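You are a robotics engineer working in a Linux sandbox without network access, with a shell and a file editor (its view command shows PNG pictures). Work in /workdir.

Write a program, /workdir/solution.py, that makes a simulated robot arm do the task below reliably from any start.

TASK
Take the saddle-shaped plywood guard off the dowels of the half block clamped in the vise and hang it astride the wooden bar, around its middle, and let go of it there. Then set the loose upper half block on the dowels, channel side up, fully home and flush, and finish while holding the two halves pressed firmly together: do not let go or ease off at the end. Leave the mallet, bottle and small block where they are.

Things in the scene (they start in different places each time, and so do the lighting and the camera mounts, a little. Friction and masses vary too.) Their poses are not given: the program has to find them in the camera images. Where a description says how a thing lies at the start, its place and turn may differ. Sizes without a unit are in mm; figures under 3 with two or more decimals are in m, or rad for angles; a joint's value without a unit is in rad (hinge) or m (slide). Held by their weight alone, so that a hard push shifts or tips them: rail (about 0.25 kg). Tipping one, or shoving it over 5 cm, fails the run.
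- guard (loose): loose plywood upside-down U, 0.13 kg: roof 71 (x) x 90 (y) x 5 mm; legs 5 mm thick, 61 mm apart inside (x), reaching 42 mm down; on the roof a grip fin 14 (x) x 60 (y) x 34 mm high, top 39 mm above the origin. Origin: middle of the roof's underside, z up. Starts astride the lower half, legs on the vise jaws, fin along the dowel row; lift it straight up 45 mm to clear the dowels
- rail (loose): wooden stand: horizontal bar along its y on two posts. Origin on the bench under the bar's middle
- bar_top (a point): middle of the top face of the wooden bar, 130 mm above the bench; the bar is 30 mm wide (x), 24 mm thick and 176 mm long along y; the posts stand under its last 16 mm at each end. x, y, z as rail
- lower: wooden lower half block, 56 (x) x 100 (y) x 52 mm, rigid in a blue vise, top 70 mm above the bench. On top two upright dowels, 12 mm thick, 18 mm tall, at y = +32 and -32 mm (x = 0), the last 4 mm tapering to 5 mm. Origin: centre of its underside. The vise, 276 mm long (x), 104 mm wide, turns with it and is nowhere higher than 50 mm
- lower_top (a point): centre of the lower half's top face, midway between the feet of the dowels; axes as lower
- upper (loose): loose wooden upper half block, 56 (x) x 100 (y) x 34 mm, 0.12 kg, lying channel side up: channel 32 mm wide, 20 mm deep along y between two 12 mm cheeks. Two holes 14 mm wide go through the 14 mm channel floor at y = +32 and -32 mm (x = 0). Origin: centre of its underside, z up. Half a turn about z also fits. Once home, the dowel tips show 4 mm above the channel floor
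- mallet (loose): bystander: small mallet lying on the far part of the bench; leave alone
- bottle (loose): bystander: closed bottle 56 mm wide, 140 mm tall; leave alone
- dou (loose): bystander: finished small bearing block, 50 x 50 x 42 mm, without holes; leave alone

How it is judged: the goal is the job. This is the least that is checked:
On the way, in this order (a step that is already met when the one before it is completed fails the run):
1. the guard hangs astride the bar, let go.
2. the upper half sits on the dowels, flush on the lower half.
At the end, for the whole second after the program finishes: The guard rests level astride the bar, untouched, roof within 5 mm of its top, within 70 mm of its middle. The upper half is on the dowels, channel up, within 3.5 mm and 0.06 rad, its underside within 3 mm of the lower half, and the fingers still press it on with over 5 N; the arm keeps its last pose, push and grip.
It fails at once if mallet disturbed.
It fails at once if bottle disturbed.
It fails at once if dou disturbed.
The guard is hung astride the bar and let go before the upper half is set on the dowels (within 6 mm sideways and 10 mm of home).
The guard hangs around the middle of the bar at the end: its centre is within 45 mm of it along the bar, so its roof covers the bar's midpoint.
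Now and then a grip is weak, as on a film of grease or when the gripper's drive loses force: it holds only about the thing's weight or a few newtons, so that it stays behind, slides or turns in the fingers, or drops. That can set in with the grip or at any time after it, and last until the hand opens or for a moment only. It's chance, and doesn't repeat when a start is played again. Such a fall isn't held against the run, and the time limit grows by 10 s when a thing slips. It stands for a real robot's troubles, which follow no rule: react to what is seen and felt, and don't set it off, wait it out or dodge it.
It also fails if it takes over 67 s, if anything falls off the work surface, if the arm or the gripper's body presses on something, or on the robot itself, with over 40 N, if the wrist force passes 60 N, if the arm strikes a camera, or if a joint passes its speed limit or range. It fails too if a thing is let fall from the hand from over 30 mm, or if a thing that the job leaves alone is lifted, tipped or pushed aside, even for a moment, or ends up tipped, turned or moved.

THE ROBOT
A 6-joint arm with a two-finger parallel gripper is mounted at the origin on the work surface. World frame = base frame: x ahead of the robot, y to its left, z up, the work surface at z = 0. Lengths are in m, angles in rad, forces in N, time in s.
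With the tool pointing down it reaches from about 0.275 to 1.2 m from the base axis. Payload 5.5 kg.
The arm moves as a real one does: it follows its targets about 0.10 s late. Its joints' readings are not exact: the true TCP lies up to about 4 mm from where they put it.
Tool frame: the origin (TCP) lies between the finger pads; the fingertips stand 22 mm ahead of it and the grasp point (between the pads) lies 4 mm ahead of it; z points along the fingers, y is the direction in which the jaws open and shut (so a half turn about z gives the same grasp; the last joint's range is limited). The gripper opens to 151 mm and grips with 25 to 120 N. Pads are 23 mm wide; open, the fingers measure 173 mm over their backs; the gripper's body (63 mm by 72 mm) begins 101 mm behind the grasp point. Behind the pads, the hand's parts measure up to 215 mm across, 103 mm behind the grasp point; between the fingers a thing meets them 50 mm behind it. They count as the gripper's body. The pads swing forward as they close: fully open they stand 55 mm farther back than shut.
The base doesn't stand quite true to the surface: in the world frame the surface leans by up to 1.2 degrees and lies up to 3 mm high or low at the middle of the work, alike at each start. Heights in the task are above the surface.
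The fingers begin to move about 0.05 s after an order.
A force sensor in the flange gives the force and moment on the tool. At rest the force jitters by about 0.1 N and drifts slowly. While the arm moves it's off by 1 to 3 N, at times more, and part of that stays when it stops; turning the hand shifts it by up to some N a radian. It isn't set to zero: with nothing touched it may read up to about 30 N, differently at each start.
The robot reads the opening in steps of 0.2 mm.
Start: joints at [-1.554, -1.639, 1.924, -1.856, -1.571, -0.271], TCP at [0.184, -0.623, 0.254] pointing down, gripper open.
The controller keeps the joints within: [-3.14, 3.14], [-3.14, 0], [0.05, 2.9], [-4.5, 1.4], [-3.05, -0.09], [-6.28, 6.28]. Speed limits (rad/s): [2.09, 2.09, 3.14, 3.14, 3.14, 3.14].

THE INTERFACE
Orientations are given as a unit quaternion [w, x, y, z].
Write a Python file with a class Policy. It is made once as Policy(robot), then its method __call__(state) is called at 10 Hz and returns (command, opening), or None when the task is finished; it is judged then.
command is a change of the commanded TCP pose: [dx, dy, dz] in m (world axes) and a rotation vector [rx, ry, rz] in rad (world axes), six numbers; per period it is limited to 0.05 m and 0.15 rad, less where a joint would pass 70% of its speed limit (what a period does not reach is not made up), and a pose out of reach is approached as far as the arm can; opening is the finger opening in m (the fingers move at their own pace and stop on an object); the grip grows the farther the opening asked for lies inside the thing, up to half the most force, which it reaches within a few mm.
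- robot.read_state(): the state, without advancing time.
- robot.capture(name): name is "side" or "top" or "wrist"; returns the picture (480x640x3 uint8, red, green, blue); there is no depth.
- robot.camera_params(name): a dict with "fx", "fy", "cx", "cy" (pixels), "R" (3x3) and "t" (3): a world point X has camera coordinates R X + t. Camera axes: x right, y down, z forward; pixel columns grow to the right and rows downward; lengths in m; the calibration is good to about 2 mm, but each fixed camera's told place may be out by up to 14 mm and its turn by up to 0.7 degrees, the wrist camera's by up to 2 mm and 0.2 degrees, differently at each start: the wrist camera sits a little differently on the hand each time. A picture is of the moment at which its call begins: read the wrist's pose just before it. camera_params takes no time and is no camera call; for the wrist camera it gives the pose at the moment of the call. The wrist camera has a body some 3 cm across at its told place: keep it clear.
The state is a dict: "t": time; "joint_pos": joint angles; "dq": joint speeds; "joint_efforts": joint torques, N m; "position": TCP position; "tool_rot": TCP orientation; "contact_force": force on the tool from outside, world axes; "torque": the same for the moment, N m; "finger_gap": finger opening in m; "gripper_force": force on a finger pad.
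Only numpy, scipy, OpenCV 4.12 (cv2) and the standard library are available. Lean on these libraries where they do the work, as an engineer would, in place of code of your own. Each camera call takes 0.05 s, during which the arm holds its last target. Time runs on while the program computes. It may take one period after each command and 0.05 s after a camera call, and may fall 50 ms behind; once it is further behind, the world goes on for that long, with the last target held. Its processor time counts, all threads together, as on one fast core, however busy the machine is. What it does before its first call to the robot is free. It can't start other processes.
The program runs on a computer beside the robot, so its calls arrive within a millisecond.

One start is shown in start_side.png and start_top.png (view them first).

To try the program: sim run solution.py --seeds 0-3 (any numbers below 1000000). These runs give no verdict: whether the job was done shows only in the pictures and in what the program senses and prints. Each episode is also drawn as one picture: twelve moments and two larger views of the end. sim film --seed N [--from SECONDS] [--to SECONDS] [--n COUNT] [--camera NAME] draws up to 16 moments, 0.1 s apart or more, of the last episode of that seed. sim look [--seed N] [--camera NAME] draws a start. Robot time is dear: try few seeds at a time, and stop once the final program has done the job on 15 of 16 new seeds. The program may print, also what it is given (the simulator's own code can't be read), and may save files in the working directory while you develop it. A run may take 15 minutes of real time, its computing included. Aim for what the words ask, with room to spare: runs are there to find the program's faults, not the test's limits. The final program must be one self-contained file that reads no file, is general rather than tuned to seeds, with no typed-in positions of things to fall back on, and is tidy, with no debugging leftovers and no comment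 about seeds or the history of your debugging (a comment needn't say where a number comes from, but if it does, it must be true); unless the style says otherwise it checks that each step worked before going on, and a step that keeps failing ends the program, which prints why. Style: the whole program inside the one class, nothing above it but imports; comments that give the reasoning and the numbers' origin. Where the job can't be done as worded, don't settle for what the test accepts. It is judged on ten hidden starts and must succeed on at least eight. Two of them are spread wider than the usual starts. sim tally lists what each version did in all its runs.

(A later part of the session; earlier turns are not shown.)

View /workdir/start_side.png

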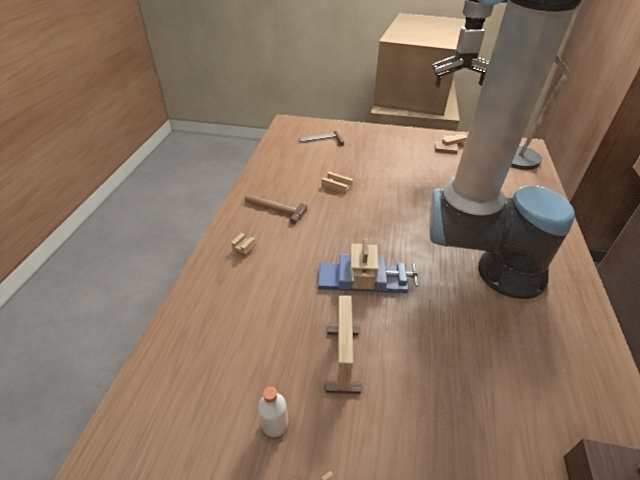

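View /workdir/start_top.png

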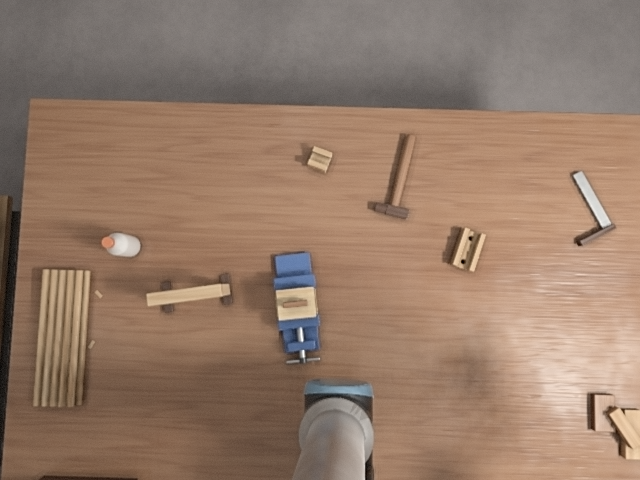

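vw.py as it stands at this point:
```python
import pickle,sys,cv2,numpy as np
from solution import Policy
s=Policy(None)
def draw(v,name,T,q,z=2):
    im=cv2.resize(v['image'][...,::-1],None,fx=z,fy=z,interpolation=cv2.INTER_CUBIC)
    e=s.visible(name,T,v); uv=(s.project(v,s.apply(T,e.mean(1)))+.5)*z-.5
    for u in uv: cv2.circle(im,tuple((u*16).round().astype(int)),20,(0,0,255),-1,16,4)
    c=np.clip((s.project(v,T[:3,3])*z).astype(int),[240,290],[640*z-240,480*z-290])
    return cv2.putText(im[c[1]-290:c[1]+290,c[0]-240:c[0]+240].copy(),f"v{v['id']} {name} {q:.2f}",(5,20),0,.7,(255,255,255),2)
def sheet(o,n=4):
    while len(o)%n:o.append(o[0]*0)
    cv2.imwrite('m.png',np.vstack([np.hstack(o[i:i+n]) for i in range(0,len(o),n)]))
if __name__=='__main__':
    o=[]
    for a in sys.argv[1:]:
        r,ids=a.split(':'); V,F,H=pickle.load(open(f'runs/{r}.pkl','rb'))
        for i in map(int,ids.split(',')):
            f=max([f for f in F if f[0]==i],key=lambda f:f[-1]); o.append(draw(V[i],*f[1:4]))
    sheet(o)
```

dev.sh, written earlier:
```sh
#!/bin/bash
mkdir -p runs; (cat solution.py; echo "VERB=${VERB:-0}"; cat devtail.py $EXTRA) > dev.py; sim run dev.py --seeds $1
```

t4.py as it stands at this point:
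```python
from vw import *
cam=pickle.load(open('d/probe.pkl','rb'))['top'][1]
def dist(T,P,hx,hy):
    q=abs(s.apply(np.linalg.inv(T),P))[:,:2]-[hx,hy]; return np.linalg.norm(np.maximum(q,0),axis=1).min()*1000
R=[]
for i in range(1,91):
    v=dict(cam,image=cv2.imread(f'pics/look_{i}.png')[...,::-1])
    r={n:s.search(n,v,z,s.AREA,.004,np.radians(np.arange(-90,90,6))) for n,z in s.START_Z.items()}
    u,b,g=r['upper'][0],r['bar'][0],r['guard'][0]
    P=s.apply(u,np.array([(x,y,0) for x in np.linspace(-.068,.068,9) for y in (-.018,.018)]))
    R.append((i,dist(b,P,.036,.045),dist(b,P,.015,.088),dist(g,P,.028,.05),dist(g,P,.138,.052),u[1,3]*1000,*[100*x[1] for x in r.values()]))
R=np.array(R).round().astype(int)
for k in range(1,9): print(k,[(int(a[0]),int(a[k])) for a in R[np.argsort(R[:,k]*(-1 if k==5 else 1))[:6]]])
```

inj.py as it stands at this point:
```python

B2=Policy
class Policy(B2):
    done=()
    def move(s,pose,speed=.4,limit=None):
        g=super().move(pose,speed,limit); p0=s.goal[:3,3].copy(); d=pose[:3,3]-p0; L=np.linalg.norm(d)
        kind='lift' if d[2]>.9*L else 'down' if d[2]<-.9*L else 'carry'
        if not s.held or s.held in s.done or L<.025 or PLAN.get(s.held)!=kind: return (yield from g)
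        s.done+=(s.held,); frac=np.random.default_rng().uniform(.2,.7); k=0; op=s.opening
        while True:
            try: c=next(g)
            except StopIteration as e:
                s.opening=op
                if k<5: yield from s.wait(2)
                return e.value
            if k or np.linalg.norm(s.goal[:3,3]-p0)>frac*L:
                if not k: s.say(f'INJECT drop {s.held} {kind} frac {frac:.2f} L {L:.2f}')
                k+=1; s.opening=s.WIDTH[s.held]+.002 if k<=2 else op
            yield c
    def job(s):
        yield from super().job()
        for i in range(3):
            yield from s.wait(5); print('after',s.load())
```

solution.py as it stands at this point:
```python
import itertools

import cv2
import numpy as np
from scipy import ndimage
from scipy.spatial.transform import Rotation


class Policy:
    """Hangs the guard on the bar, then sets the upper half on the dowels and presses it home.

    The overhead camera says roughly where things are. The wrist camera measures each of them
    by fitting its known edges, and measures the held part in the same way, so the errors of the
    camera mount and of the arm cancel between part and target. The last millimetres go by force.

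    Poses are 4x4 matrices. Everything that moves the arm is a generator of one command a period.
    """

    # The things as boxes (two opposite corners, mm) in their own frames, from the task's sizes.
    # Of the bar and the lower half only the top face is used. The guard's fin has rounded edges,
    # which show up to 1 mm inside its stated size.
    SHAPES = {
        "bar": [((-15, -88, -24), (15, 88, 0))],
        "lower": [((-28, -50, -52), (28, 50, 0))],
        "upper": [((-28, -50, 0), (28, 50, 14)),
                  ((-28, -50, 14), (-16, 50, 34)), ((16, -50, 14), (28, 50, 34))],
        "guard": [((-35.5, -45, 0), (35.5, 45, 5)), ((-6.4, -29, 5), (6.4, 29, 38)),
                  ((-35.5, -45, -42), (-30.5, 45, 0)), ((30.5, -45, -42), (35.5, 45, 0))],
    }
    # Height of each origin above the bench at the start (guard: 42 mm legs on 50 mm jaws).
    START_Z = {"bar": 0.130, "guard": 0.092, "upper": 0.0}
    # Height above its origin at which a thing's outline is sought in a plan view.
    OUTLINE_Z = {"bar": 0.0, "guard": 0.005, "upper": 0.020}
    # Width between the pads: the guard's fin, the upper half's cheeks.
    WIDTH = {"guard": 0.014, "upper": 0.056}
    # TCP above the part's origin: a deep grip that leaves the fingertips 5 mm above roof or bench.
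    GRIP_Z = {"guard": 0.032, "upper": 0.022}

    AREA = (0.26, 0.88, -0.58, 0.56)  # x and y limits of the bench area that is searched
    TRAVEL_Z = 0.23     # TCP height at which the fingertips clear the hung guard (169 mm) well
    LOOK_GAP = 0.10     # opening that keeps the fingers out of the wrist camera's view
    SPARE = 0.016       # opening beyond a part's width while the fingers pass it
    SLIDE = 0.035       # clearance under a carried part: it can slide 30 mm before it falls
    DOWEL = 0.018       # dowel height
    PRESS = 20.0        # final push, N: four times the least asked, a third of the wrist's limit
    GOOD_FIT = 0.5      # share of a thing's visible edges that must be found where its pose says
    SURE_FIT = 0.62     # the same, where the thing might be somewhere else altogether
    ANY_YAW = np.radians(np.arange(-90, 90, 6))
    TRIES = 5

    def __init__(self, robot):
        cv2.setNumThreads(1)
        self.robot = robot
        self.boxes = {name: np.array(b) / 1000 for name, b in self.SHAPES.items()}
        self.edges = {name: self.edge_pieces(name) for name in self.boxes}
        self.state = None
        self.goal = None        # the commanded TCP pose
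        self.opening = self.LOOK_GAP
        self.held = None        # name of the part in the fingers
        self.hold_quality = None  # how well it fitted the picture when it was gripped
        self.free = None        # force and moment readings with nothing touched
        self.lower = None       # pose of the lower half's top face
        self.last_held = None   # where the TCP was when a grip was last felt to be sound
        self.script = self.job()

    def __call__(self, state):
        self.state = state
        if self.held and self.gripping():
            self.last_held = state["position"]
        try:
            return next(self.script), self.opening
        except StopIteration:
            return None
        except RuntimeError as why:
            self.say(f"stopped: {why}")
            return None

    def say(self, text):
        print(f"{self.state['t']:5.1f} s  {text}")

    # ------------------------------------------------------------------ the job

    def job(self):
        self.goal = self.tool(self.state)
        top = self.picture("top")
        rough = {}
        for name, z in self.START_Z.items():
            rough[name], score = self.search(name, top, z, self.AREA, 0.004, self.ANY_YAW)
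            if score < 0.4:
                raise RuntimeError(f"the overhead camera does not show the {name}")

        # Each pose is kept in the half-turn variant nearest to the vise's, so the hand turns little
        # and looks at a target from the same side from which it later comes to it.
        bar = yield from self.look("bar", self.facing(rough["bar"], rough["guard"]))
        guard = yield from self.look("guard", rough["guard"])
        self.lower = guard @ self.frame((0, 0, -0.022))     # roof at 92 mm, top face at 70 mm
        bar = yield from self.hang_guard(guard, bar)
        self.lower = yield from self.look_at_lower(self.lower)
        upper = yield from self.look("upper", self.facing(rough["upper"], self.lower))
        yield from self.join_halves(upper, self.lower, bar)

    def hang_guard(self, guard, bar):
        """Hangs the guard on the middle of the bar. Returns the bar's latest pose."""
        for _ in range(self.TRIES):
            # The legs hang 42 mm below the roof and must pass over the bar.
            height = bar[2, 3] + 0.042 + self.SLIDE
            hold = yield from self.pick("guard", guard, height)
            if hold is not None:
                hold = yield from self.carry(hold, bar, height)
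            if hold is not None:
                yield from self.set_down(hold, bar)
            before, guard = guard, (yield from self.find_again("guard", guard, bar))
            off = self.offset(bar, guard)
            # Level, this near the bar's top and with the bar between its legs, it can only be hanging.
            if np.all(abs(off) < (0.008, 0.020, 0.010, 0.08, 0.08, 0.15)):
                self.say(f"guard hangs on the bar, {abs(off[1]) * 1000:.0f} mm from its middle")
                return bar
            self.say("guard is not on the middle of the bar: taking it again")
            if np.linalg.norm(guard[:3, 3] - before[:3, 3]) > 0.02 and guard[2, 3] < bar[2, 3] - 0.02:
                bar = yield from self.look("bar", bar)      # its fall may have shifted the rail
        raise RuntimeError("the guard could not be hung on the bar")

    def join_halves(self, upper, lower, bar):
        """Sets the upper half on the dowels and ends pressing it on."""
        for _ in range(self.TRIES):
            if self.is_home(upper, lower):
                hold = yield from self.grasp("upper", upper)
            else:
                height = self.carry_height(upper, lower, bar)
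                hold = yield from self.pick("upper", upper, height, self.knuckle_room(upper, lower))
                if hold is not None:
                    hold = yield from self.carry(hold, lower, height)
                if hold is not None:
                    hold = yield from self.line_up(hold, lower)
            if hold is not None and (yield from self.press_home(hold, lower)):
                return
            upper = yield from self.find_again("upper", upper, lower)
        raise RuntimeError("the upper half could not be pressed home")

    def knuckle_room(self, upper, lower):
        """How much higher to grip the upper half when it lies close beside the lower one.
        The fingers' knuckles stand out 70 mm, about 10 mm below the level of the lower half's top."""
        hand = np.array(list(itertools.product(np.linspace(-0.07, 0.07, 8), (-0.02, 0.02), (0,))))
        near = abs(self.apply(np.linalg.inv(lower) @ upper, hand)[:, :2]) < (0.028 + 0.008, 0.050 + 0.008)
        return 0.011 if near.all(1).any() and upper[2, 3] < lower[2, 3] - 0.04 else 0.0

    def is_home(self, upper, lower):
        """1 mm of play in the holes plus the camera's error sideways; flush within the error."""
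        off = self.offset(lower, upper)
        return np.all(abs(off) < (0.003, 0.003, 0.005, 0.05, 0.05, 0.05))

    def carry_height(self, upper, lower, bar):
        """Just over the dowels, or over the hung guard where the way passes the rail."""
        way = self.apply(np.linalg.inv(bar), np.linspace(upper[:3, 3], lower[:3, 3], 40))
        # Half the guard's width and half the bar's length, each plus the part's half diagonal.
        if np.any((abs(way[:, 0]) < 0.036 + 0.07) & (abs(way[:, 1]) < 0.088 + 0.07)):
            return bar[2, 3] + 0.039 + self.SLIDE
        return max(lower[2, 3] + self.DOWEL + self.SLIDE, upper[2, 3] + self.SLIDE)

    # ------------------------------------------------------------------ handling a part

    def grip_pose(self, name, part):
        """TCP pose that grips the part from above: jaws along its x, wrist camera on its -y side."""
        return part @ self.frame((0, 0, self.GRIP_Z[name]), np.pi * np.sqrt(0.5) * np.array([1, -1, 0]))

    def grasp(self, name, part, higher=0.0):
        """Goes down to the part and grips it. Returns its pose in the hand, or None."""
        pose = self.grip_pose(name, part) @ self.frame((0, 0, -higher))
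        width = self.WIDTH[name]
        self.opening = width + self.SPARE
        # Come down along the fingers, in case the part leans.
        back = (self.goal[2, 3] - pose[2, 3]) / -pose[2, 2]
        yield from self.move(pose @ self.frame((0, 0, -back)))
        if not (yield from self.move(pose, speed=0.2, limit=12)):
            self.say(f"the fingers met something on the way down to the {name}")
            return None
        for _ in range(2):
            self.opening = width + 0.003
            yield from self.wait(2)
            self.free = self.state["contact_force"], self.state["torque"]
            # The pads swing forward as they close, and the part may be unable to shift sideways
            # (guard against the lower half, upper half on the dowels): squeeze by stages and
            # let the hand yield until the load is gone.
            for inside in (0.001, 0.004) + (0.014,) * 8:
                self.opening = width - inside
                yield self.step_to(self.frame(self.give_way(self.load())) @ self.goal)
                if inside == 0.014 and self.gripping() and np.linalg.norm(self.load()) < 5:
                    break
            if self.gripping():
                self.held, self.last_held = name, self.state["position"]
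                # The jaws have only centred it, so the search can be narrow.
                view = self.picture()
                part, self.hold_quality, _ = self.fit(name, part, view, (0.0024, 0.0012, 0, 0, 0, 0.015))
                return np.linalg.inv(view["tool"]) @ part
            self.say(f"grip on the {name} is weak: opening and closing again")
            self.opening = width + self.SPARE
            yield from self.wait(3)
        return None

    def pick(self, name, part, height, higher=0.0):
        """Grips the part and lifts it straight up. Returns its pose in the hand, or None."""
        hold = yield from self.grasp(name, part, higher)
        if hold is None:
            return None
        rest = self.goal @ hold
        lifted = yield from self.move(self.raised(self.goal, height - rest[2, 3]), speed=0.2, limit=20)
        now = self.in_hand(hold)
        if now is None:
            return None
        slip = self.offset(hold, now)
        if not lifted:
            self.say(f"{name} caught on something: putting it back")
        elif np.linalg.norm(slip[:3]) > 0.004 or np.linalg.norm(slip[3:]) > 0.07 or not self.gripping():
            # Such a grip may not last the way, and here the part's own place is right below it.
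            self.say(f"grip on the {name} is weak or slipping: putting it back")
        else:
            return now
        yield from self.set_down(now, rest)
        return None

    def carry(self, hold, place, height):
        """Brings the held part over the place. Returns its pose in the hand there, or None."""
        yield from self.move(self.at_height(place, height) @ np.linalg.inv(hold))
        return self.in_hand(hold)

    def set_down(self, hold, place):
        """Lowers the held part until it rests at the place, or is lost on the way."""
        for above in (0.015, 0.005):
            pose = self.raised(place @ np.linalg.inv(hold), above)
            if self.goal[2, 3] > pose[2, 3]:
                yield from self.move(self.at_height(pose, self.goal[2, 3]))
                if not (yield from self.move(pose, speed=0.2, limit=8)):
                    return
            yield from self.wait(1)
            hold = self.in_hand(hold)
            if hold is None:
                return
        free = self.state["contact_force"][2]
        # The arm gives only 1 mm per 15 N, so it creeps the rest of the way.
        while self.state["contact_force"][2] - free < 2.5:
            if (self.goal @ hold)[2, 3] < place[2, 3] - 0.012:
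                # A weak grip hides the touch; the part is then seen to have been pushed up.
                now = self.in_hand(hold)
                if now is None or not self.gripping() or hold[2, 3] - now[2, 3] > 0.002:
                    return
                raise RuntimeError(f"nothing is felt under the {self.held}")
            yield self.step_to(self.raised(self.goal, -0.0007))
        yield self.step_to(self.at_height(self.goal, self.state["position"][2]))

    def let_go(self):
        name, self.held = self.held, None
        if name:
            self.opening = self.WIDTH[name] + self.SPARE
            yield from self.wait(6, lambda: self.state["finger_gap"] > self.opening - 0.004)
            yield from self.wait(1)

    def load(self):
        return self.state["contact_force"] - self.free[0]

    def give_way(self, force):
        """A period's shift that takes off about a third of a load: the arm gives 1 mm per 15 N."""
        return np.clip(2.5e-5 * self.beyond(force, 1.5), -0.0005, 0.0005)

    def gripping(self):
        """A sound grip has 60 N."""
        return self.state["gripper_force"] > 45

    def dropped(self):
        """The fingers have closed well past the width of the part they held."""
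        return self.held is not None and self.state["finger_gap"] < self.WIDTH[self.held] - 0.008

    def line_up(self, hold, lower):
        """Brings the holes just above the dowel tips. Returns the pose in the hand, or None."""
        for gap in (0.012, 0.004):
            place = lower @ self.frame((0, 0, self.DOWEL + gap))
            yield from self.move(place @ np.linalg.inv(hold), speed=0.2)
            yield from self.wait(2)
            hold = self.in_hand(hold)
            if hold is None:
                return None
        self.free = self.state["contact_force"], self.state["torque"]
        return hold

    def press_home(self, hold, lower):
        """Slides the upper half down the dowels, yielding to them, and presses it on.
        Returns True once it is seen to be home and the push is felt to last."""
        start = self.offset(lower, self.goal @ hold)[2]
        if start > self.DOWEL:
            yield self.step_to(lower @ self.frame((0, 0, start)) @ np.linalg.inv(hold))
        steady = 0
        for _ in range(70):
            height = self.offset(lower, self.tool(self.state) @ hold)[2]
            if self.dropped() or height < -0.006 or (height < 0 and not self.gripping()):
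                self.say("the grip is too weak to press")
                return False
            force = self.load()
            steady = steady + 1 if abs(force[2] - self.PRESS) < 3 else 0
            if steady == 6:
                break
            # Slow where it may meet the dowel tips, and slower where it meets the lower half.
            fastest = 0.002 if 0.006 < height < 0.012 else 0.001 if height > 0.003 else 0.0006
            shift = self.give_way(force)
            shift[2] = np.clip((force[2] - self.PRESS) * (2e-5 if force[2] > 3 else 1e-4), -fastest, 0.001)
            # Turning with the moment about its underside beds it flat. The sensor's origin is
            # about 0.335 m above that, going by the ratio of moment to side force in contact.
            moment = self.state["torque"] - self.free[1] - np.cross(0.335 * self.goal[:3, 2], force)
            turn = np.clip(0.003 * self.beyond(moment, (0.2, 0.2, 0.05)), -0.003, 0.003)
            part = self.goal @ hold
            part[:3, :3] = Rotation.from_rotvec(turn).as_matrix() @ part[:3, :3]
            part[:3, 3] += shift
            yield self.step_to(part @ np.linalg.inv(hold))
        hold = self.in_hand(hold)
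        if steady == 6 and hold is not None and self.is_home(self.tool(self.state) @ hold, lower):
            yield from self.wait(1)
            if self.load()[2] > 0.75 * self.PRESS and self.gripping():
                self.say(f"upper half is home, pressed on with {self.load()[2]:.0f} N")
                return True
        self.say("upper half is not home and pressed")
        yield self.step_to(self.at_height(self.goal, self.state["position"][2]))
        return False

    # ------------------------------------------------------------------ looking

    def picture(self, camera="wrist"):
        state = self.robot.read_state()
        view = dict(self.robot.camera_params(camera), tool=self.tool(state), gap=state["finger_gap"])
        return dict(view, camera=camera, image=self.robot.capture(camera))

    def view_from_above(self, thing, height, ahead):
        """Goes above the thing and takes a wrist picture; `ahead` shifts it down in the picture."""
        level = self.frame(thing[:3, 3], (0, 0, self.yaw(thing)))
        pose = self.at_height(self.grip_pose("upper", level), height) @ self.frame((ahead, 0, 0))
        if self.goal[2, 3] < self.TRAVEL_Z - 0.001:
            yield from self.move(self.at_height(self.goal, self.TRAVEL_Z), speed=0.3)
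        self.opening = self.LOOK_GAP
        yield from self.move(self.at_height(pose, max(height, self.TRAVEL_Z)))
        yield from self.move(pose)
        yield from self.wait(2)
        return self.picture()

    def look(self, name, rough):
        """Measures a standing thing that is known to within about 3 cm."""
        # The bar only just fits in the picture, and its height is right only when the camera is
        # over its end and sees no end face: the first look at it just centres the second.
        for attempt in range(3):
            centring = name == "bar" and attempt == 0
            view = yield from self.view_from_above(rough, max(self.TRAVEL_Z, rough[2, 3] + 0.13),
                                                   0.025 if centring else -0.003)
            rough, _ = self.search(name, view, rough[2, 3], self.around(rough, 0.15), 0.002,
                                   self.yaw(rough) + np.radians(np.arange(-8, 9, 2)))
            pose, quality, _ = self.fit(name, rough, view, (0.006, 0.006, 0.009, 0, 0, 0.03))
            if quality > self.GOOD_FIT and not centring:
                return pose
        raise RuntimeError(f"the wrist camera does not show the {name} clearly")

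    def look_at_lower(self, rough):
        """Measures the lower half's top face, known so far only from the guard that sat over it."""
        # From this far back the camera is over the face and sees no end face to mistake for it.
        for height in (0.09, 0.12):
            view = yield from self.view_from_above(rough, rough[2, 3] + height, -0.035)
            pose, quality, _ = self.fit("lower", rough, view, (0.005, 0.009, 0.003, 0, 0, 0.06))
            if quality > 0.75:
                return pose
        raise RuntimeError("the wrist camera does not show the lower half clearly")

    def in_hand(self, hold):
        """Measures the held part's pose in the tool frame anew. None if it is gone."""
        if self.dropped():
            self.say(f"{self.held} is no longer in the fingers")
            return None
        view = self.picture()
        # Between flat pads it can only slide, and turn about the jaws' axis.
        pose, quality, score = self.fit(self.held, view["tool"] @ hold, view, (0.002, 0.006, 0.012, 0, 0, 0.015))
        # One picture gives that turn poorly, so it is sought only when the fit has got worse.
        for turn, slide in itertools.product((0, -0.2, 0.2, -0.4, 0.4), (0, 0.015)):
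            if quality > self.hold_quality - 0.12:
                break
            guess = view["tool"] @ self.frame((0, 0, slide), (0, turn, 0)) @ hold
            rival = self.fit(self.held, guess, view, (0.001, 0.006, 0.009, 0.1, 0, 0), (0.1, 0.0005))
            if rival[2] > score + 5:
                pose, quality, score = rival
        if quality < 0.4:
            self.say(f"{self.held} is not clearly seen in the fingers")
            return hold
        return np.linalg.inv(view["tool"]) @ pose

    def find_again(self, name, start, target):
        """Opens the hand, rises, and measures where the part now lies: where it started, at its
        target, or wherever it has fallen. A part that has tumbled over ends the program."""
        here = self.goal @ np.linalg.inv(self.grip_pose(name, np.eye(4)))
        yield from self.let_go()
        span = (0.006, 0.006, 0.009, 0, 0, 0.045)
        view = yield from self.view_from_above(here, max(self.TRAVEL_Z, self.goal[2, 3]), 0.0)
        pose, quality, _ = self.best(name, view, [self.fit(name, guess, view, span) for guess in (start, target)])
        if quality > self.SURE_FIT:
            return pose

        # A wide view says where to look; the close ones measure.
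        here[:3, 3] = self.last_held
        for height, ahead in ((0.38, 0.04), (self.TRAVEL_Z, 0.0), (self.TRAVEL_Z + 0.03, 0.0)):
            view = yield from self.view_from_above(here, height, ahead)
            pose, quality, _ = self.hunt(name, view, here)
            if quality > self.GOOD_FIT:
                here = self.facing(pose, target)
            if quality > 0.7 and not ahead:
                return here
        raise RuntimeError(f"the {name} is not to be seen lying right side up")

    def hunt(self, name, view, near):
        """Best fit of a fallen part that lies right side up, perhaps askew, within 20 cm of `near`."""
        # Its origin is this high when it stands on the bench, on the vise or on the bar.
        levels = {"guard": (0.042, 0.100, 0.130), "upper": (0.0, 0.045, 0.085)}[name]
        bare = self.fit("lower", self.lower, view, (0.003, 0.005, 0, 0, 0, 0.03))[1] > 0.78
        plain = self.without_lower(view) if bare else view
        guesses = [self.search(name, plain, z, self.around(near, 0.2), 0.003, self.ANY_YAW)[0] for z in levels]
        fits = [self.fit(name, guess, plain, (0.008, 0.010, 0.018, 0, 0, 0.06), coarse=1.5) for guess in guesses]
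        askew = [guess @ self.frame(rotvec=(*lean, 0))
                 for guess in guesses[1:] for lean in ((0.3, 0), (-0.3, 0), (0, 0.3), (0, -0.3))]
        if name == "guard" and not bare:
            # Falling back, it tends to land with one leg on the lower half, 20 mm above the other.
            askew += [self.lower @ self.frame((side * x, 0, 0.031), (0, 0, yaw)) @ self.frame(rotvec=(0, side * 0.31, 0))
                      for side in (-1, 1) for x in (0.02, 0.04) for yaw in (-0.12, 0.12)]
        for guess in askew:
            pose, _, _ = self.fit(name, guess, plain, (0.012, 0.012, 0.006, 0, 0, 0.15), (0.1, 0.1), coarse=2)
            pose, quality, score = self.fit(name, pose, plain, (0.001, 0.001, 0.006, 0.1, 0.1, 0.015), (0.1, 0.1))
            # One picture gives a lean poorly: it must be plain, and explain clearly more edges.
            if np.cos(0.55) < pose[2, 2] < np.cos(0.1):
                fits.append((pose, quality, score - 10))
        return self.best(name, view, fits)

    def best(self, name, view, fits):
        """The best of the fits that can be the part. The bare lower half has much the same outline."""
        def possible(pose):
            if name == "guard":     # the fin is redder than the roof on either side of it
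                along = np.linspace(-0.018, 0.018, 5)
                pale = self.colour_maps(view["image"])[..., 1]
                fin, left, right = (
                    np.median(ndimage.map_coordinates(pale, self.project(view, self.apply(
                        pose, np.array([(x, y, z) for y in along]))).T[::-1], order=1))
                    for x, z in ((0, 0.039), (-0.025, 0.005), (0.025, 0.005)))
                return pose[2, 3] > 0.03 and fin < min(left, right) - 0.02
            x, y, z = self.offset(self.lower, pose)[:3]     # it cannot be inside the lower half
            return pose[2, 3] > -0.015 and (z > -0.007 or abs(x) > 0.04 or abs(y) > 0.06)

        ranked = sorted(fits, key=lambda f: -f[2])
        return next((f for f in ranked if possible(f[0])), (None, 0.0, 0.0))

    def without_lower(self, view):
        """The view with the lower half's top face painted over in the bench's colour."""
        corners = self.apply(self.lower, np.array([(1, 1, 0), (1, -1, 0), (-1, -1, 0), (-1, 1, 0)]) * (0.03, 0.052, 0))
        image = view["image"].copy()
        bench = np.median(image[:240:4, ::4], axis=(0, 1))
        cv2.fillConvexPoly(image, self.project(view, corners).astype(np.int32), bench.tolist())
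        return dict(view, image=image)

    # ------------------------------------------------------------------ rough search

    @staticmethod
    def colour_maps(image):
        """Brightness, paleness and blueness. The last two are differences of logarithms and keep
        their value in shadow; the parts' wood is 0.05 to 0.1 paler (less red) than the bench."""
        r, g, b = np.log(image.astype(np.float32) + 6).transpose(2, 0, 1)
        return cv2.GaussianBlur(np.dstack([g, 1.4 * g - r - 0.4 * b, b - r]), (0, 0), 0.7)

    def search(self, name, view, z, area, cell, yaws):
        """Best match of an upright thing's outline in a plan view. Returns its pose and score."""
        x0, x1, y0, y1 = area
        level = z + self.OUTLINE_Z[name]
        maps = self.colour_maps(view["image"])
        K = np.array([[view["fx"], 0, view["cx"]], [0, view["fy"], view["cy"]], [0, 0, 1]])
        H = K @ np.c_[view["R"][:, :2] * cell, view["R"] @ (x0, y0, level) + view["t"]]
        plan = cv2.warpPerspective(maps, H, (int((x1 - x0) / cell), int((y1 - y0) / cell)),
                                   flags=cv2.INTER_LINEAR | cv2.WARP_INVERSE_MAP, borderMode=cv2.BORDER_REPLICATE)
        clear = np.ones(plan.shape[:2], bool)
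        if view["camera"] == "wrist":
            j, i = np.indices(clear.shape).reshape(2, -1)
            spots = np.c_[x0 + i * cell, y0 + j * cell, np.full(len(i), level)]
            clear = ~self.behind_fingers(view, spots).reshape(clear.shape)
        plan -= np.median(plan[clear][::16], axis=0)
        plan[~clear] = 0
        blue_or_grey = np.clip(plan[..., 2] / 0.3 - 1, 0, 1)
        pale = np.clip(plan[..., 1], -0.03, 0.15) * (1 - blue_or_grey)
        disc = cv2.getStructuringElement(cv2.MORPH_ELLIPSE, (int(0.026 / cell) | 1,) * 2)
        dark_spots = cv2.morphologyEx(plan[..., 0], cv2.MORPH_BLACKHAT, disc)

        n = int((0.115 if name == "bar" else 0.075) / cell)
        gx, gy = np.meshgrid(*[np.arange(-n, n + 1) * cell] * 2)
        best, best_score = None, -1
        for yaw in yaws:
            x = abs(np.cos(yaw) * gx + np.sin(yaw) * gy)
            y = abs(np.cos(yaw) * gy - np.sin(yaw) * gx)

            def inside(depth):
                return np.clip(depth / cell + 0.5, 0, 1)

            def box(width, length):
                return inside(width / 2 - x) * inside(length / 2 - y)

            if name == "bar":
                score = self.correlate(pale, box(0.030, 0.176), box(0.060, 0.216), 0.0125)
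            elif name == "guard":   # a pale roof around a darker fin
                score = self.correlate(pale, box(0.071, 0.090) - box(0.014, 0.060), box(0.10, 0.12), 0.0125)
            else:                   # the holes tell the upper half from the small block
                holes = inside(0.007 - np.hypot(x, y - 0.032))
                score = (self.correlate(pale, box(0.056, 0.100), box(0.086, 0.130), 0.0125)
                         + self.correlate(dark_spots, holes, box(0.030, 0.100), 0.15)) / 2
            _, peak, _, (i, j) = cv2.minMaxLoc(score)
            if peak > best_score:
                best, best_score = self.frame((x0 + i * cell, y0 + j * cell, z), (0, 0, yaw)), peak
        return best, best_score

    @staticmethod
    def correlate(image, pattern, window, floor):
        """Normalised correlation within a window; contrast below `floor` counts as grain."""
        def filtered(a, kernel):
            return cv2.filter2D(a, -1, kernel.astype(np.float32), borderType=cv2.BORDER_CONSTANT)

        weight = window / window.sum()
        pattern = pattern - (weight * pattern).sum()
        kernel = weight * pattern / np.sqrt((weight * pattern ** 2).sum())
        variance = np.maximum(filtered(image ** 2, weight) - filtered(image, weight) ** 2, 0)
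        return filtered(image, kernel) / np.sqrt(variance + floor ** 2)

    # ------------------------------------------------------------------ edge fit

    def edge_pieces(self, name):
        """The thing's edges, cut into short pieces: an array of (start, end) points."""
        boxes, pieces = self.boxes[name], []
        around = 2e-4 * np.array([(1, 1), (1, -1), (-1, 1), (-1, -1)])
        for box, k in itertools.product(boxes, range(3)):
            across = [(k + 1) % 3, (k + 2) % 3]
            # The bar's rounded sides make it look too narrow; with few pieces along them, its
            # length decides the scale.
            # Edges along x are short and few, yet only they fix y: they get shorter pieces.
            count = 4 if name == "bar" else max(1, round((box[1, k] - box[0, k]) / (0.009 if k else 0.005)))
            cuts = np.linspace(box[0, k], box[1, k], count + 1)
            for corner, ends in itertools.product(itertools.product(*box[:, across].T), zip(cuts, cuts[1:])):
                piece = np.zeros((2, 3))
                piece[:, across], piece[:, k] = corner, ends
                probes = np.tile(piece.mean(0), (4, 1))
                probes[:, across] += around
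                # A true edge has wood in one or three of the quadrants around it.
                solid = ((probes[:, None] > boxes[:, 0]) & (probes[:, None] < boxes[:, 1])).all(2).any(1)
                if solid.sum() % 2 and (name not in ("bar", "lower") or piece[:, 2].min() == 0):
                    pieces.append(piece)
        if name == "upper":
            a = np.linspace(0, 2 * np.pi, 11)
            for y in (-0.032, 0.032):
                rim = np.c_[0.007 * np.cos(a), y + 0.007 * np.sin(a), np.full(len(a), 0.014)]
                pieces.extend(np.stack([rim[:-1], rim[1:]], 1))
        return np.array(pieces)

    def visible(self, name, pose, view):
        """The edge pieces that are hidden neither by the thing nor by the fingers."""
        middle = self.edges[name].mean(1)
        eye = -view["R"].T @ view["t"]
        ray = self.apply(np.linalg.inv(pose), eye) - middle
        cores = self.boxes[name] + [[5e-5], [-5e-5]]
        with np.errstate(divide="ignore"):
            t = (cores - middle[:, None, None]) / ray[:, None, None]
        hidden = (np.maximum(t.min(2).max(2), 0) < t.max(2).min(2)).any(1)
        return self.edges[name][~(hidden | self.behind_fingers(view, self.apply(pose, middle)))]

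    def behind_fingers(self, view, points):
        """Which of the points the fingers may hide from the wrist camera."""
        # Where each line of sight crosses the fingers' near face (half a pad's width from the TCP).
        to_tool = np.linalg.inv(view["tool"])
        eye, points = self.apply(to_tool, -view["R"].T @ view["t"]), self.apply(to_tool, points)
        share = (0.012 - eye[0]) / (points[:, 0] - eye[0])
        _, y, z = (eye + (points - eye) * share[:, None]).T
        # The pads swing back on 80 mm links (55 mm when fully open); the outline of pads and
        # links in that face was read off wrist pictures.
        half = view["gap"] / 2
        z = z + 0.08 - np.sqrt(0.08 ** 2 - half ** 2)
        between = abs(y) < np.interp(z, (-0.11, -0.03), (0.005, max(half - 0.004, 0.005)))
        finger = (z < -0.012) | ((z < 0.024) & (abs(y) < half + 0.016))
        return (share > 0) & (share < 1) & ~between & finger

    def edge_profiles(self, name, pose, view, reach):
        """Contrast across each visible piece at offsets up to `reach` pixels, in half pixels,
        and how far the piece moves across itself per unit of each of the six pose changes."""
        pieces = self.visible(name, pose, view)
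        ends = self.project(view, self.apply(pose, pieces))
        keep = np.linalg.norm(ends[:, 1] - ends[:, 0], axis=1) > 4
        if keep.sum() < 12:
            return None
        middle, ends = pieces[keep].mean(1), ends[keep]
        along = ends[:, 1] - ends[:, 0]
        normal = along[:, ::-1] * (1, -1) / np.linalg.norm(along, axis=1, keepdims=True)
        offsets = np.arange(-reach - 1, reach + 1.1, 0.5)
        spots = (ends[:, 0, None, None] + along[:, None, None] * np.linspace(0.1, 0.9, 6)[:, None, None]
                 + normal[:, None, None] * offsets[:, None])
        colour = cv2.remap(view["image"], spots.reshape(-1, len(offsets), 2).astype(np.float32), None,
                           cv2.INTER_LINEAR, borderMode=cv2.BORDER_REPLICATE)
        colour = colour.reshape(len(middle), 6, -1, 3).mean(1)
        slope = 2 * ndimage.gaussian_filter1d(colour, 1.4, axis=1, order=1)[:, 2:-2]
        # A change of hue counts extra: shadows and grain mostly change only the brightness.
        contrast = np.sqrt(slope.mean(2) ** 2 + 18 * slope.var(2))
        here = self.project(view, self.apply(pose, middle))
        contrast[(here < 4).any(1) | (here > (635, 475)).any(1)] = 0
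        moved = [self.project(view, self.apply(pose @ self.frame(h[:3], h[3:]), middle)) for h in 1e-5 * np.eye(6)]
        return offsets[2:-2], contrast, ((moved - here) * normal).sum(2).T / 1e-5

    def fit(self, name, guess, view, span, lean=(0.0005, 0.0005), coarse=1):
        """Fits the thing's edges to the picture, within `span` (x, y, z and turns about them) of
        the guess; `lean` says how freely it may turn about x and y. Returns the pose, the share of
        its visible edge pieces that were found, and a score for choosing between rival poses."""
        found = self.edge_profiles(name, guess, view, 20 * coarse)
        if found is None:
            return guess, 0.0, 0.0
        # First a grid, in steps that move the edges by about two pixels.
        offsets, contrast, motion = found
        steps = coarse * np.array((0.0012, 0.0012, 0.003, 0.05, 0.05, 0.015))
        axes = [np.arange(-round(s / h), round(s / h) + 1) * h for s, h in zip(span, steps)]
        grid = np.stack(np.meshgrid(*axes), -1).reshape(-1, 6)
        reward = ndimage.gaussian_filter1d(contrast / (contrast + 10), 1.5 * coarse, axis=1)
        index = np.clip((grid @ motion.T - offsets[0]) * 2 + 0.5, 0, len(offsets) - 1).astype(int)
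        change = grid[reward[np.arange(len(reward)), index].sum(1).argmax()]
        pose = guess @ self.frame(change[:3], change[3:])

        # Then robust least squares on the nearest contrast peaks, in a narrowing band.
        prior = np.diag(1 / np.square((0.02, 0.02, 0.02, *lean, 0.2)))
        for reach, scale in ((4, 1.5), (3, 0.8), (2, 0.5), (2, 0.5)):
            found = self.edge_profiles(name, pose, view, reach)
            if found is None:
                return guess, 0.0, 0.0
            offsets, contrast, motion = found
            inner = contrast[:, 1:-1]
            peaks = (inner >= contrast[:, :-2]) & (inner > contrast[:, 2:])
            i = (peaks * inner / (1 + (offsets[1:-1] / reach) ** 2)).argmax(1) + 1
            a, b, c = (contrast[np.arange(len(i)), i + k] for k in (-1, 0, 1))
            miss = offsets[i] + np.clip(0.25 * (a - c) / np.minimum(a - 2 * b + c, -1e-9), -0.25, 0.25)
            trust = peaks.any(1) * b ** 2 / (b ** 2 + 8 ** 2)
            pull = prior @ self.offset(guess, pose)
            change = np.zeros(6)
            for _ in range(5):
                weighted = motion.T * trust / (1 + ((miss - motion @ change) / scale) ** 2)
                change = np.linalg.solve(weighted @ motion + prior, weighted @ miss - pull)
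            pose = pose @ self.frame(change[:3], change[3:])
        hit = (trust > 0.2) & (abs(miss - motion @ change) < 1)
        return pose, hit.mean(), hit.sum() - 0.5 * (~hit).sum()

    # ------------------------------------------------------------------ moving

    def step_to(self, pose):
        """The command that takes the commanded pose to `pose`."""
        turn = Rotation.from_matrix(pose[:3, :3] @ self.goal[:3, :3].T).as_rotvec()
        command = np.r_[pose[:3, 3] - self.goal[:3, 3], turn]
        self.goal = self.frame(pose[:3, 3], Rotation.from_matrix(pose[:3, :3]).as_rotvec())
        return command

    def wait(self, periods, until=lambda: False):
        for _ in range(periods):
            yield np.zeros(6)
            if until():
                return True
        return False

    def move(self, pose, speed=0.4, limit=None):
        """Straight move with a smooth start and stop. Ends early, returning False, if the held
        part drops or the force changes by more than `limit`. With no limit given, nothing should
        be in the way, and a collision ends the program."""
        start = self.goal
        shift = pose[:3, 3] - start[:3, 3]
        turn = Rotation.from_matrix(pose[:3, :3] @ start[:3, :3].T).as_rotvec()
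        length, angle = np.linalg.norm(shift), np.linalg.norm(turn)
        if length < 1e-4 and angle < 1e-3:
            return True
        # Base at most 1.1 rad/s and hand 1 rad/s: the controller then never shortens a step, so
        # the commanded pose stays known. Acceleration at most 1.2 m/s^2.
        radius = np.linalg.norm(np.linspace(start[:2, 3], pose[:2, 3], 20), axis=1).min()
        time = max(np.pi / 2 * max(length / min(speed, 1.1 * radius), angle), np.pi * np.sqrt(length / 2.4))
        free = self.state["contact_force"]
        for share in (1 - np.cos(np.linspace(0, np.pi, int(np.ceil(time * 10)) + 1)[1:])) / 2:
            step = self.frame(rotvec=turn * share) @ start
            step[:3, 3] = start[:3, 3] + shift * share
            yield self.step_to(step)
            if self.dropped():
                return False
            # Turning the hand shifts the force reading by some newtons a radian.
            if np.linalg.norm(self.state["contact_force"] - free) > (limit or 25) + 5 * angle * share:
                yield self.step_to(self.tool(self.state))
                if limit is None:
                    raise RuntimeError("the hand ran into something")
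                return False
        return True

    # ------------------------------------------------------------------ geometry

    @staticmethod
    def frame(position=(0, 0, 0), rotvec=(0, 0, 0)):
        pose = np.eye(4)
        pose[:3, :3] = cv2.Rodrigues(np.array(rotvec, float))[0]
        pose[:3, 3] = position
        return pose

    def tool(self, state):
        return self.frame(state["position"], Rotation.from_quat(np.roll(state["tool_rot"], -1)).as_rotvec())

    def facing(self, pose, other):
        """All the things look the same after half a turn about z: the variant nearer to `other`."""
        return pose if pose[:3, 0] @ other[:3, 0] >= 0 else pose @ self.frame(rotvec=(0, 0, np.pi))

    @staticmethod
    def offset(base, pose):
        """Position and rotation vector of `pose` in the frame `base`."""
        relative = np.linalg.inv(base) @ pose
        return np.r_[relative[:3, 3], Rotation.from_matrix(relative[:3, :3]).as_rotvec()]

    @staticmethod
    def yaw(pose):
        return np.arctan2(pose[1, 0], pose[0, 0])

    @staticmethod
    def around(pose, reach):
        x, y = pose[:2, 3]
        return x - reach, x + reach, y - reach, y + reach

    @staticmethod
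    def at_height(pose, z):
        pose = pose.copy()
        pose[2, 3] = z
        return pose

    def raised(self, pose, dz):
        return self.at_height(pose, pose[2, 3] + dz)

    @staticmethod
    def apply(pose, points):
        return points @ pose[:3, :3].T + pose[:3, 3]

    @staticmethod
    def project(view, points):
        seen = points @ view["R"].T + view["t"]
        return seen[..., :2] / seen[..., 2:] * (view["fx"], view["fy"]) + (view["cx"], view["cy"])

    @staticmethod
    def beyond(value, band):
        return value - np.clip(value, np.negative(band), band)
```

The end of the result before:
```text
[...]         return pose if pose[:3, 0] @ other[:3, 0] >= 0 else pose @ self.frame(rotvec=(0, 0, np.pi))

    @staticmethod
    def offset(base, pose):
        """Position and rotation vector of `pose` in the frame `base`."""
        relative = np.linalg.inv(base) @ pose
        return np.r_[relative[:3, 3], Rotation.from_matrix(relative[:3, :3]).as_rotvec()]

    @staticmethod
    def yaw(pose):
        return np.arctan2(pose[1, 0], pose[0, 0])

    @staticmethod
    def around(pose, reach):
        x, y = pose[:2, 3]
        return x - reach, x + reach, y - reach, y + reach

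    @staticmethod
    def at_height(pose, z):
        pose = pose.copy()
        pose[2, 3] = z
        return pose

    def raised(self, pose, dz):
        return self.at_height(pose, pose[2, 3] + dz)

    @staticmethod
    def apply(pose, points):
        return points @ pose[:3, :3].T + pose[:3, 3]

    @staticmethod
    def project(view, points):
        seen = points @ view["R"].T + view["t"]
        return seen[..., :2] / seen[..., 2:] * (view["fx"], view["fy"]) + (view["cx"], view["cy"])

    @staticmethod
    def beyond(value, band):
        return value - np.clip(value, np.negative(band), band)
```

```bash
cd /workdir; python3 - <<'E'
s=open('solution.py').read()
def rep(a,b):
    global s
    assert s.count(a)>=1,a
    s=s.replace(a,b)
rep("""box(0.10, 0.12), 0.0125)
""","""box(0.10, 0.12), 0.0125)
                if view["camera"] == "top":     # at the start it stands between the vise's blue jaws
                    jaws = box(0.14, 0.10) - box(0.075, 0.10)
                    score = (score + self.correlate(blue_or_grey, jaws, box(0.14, 0.14), 0.1)) / 2
""")
rep("each plus the part's half diagonal.","each plus the part's half diagonal\n        # (57 mm) and a margin.")
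rep("""            # The bar's rounded sides make it look too narrow; with few pieces along them, its
            # length decides the scale.
            # Edges along x are short and few, yet only they fix y: they get shorter pieces.
""","""            # Edges along x are short and few, yet only they fix y: they get shorter pieces. The
            # bar's rounded sides make it look too narrow; with as few pieces along them as
            # across its ends, its length decides the scale.
""")
rep("    def let_go(self):\n","    def let_go(self):\n        \"\"\"Opens just clear of the part, so that the fingers stay narrow among its neighbours.\"\"\"\n")
rep("    def load(self):\n","    def load(self):\n        \"\"\"Force on the hand, less the sensor's offset.\"\"\"\n")
rep('"""A sound grip has 60 N."""','"""A sound grip has 60 N, half the gripper\'s most force."""')
rep("    def beyond(value, band):\n","    def beyond(value, band):\n        \"\"\"The part of a reading that lies outside its noise band.\"\"\"\n")
rep("        self.hold_quality = None  # how well it fitted the picture when it was gripped\n","        self.hold_fit = None    # how well it fitted the picture when it was gripped\n")
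rep("self.hold_quality","self.hold_fit")
rep("    ANY_YAW =","    FALLEN_FIT = 0.7    # the same, for the best of the many poses tried for a fallen part\n    ANY_YAW =")
rep("quality > 0.7 and not ahead","quality > self.FALLEN_FIT and not ahead")
rep("        bare = self.fit(","        # The bare lower half would pass for either part, so it is painted out when plainly seen.\n        bare = self.fit(")
open('solution.py','w').write(s)
E
cat > t7.py <<'E'
from vw import *
cam=pickle.load(open('d/probe.pkl','rb'))['top'][1]; o=[]
for i in range(1,91):
    v=dict(cam,camera='top',image=cv2.imread(f'pics/look_{i}.png')[...,::-1].copy())
    T,sc=s.search('guard',v,.092,s.AREA,.004,s.ANY_YAW)
    u=s.project(v,T[:3,3]).astype(int); cv2.circle(v['image'],tuple(u),30,np.median(v['image'][130:370,100:540],axis=(0,1)).tolist(),-1)
    o.append((sc,s.search('guard',v,.092,s.AREA,.004,s.ANY_YAW)[1],np.degrees(s.yaw(T))))
o=np.array(o); print(o.min(0),o.max(0))
E
python3 t7.py; sed -n 300,440p solution.py
(sed 's/uniform(.2,.7)/uniform(.66,.7)/' inj.py; echo "PLAN={'guard':'lift','upper':'down'}") > inj1.py; EXTRA=inj1.py ./dev.sh 26,28 | grep -v "inhand" | grep -v "q=0.[345]"
```

```text
[  0.76621699   0.33165184 -18.        ] [ 0.92362297  0.4800778  18.        ]
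            force = self.load()
            steady = steady + 1 if abs(force[2] - self.PRESS) < 3 else 0
            if steady == 6:
                break
            # Slow where it may meet the dowel tips, and slower where it meets the lower half.
            fastest = 0.002 if 0.006 < height < 0.012 else 0.001 if height > 0.003 else 0.0006
            shift = self.give_way(force)
            shift[2] = np.clip((force[2] - self.PRESS) * (2e-5 if force[2] > 3 else 1e-4), -fastest, 0.001)
            # Turning with the moment about its underside beds it flat. The sensor's origin is
            # about 0.335 m above that, going by the ratio of moment to side force in contact.
            moment = self.state["torque"] - self.free[1] - np.cross(0.335 * self.goal[:3, 2], force)
            turn = np.clip(0.003 * self.beyond(moment, (0.2, 0.2, 0.05)), -0.003, 0.003)
            part = self.goal @ hold
            part[:3, :3] = Rotation.from_rotvec(turn).as_matrix() @ part[:3, :3]
            part[:3, 3] += shift
            yield self.step_to(part @ np.linalg.inv(hold))
        hold = self.in_hand(hold)
        if steady == 6 and hold is not None and self.is_home(self.tool(self.state) @ hold, lower):
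            yield from self.wait(1)
            if self.load()[2] > 0.75 * self.PRESS and self.gripping():
                self.say(f"upper half is home, pressed on with {self.load()[2]:.0f} N")
                return True
        self.say("upper half is not home and pressed")
        yield self.step_to(self.at_height(self.goal, self.state["position"][2]))
        return False

    # ------------------------------------------------------------------ looking

    def picture(self, camera="wrist"):
        state = self.robot.read_state()
        view = dict(self.robot.camera_params(camera), tool=self.tool(state), gap=state["finger_gap"])
        return dict(view, camera=camera, image=self.robot.capture(camera))

    def view_from_above(self, thing, height, ahead):
        """Goes above the thing and takes a wrist picture; `ahead` shifts it down in the picture."""
        level = self.frame(thing[:3, 3], (0, 0, self.yaw(thing)))
        pose = self.at_height(self.grip_pose("upper", level), height) @ self.frame((ahead, 0, 0))
        if self.goal[2, 3] < self.TRAVEL_Z - 0.001:
            yield from self.move(self.at_height(self.goal, self.TRAVEL_Z), speed=0.3)
        self.opening = self.LOOK_GAP
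        yield from self.move(self.at_height(pose, max(height, self.TRAVEL_Z)))
        yield from self.move(pose)
        yield from self.wait(2)
        return self.picture()

    def look(self, name, rough):
        """Measures a standing thing that is known to within about 3 cm."""
        # The bar only just fits in the picture, and its height is right only when the camera is
        # over its end and sees no end face: the first look at it just centres the second.
        for attempt in range(3):
            centring = name == "bar" and attempt == 0
            view = yield from self.view_from_above(rough, max(self.TRAVEL_Z, rough[2, 3] + 0.13),
                                                   0.025 if centring else -0.003)
            rough, _ = self.search(name, view, rough[2, 3], self.around(rough, 0.15), 0.002,
                                   self.yaw(rough) + np.radians(np.arange(-8, 9, 2)))
            pose, quality, _ = self.fit(name, rough, view, (0.006, 0.006, 0.009, 0, 0, 0.03))
            if quality > self.GOOD_FIT and not centring:
                return pose
        raise RuntimeError(f"the wrist camera does not show the {name} clearly")

    def look_at_lower(self, rough):
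        """Measures the lower half's top face, known so far only from the guard that sat over it."""
        # From this far back the camera is over the face and sees no end face to mistake for it.
        for height in (0.09, 0.12):
            view = yield from self.view_from_above(rough, rough[2, 3] + height, -0.035)
            pose, quality, _ = self.fit("lower", rough, view, (0.005, 0.009, 0.003, 0, 0, 0.06))
            if quality > 0.75:
                return pose
        raise RuntimeError("the wrist camera does not show the lower half clearly")

    def in_hand(self, hold):
        """Measures the held part's pose in the tool frame anew. None if it is gone."""
        if self.dropped():
            self.say(f"{self.held} is no longer in the fingers")
            return None
        view = self.picture()
        # Between flat pads it can only slide, and turn about the jaws' axis.
        pose, quality, score = self.fit(self.held, view["tool"] @ hold, view, (0.002, 0.006, 0.012, 0, 0, 0.015))
        # One picture gives that turn poorly, so it is sought only when the fit has got worse.
        for turn, slide in itertools.product((0, -0.2, 0.2, -0.4, 0.4), (0, 0.015)):
            if quality > self.hold_fit - 0.12:
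                break
            guess = view["tool"] @ self.frame((0, 0, slide), (0, turn, 0)) @ hold
            rival = self.fit(self.held, guess, view, (0.001, 0.006, 0.009, 0.1, 0, 0), (0.1, 0.0005))
            if rival[2] > score + 5:
                pose, quality, score = rival
        if quality < 0.4:
            self.say(f"{self.held} is not clearly seen in the fingers")
            return hold
        return np.linalg.inv(view["tool"]) @ pose

    def find_again(self, name, start, target):
        """Opens the hand, rises, and measures where the part now lies: where it started, at its
        target, or wherever it has fallen. A part that has tumbled over ends the program."""
        here = self.goal @ np.linalg.inv(self.grip_pose(name, np.eye(4)))
        yield from self.let_go()
        span = (0.006, 0.006, 0.009, 0, 0, 0.045)
        view = yield from self.view_from_above(here, max(self.TRAVEL_Z, self.goal[2, 3]), 0.0)
        pose, quality, _ = self.best(name, view, [self.fit(name, guess, view, span) for guess in (start, target)])
        if quality > self.SURE_FIT:
            return pose

        # A wide view says where to look; the close ones measure.
        here[:3, 3] = self.last_held
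        for height, ahead in ((0.38, 0.04), (self.TRAVEL_Z, 0.0), (self.TRAVEL_Z + 0.03, 0.0)):
            view = yield from self.view_from_above(here, height, ahead)
            pose, quality, _ = self.hunt(name, view, here)
            if quality > self.GOOD_FIT:
                here = self.facing(pose, target)
            if quality > self.FALLEN_FIT and not ahead:
                return here
        raise RuntimeError(f"the {name} is not to be seen lying right side up")

    def hunt(self, name, view, near):
        """Best fit of a fallen part that lies right side up, perhaps askew, within 20 cm of `near`."""
        # Its origin is this high when it stands on the bench, on the vise or on the bar.
        levels = {"guard": (0.042, 0.100, 0.130), "upper": (0.0, 0.045, 0.085)}[name]
        # The bare lower half would pass for either part, so it is painted out when plainly seen.
        bare = self.fit("lower", self.lower, view, (0.003, 0.005, 0, 0, 0, 0.03))[1] > 0.78
        plain = self.without_lower(view) if bare else view
        guesses = [self.search(name, plain, z, self.around(near, 0.2), 0.003, self.ANY_YAW)[0] for z in levels]
        fits = [self.fit(name, guess, plain, (0.008, 0.010, 0.018, 0, 0, 0.06), coarse=1.5) for guess in guesses]
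        askew = [guess @ self.frame(rotvec=(*lean, 0))
                 for guess in guesses[1:] for lean in ((0.3, 0), (-0.3, 0), (0, 0.3), (0, -0.3))]
        if name == "guard" and not bare:
            # Falling back, it tends to land with one leg on the lower half, 20 mm above the other.
            askew += [self.lower @ self.frame((side * x, 0, 0.031), (0, 0, yaw)) @ self.frame(rotvec=(0, side * 0.31, 0))
                      for side in (-1, 1) for x in (0.02, 0.04) for yaw in (-0.12, 0.12)]
        for guess in askew:
            pose, _, _ = self.fit(name, guess, plain, (0.012, 0.012, 0.006, 0, 0, 0.15), (0.1, 0.1), coarse=2)
            pose, quality, score = self.fit(name, pose, plain, (0.001, 0.001, 0.006, 0.1, 0.1, 0.015), (0.1, 0.1))
            # One picture gives a lean poorly: it must be plain, and explain clearly more edges.
            if np.cos(0.55) < pose[2, 2] < np.cos(0.1):
                fits.append((pose, quality, score - 10))
        return self.best(name, view, fits)

    def best(self, name, view, fits):
        """The best of the fits that can be the part. The bare lower half has much the same outline."""
        def possible(pose):
            if name == "guard":     # the fin is redder than the roof on either side of it
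                along = np.linspace(-0.018, 0.018, 5)
seed 26: ran (45.08 s, 1.97 s of it while the program computed)
  peaks (forces smoothed over 0.04 s; joint_speed as a share of its limit): {'wrist_N': 17.38, 'joint_speed': 0.48}
  printed:
      4.1 s    v1 bar [437.8 144.3 132.7   0.    0.  -12. ] q=0.81
      4.8 s    v2 bar [438.1 145.8 130.5   0.   -0.  -12. ] q=1.00
      6.6 s    v3 guard [ 645.  -219.3   94.4    0.    -0.     7.7] q=0.81
      8.5 s    v4 guard [ 645.5 -218.9   93.     0.    -0.     7.9] q=0.69
      9.1 s  INJECT drop guard lift frac 0.67 L 0.11
      9.7 s  guard is no longer in the fingers
     11.4 s    v6 hunt guard [ 615.9 -222.9  102.8    2.5  -18.3    7.4] Q=0.84 82.5
     13.1 s    v7 hunt guard [ 615.6 -223.1  102.4    2.6  -18.2    7.3] Q=0.81 82.0
     13.1 s  guard is not on the middle of the bar: taking it again
     15.6 s    v8 bar [437.5 140.7 139.    0.   -0.  -12.5] q=0.75
     16.2 s    v9 bar [438.2 145.7 130.5   0.    0.  -11.9] q=0.88
     19.5 s    v10 guard [ 616.3 -223.1  100.9    2.6  -18.2    7.2] q=0.72
     25.3 s    v15 guard [438.7 145.2 132.6   0.    0.  -12. ] q=0.74
     25.3 s  guard hangs on the bar, 0 mm from its middle
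     27.8 s    v16 lower [ 645.4 -217.4   72.5    0.    -0.     6.8] q=1.00
     31.1 s    v17 upper [552.9 -25.8   1.9   0.    0.   95.8] q=0.81
     33.8 s    v18 upper [553.6 -26.    0.6   0.   -0.   95.4] q=0.73
     42.3 s  upper half is home, pressed on with 18 N
    after [-3.   3.  18.1]
    after [-3.1  2.7 18.4]
    after [-2.9  3.2 18.2]
    weak [(9.2, 0), (9.6, 0)]
    log 29
seed 28: ran (38.53 s, 0.72 s of it while the program computed)
  peaks (forces smoothed over 0.04 s; joint_speed as a share of its limit): {'wrist_N': 18.25, 'joint_speed': 0.45}
  printed:
      5.0 s    v1 bar [642.8 320.2 133.5   0.   -0.   15.1] q=0.94
      5.6 s    v2 bar [642.2 321.8 130.5  -0.   -0.   15.1] q=1.00
      7.8 s    v3 guard [ 479.6 -176.8   92.3    0.    -0.   -17.1] q=0.89
      9.7 s    v4 guard [ 480.9 -176.4   90.4    0.     0.   -17.1] q=0.64
     10.3 s  INJECT drop guard lift frac 0.70 L 0.12
     10.9 s  guard is no longer in the fingers
     11.5 s    v5 guard [ 481.2 -176.6   92.     0.    -0.   -18.9] q=0.85
     11.5 s  guard is not on the middle of the bar: taking it again
     13.3 s    v6 guard [ 482.1 -175.9   90.7    0.    -0.   -18.6] q=0.63
     19.3 s    v11 guard [642.1 321.4 133.2   0.   -0.   15.2] q=0.67
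     19.3 s  guard hangs on the bar, 0 mm from its middle
     22.2 s    v12 lower [ 480.  -179.9   68.1    0.    -0.   -16.4] q=1.00
     25.2 s    v13 upper [667.2  61.9   2.7   0.    0.   61.4] q=0.77
     27.8 s    v14 upper [666.8  62.6   0.9   0.   -0.   61.3] q=0.70
     35.7 s  upper half is home, pressed on with 19 N
    after [-2.7  3.8 18.9]
    after [-2.7  3.7 18.9]
    after [-2.7  4.  19. ]
    weak [(10.4, 0), (10.8, 0)]
    log 28
seed 26 drawn, picture: /workdir/pics/film_34_26.png
seed 28 drawn, picture: /workdir/pics/film_34_28.png
2 run
```

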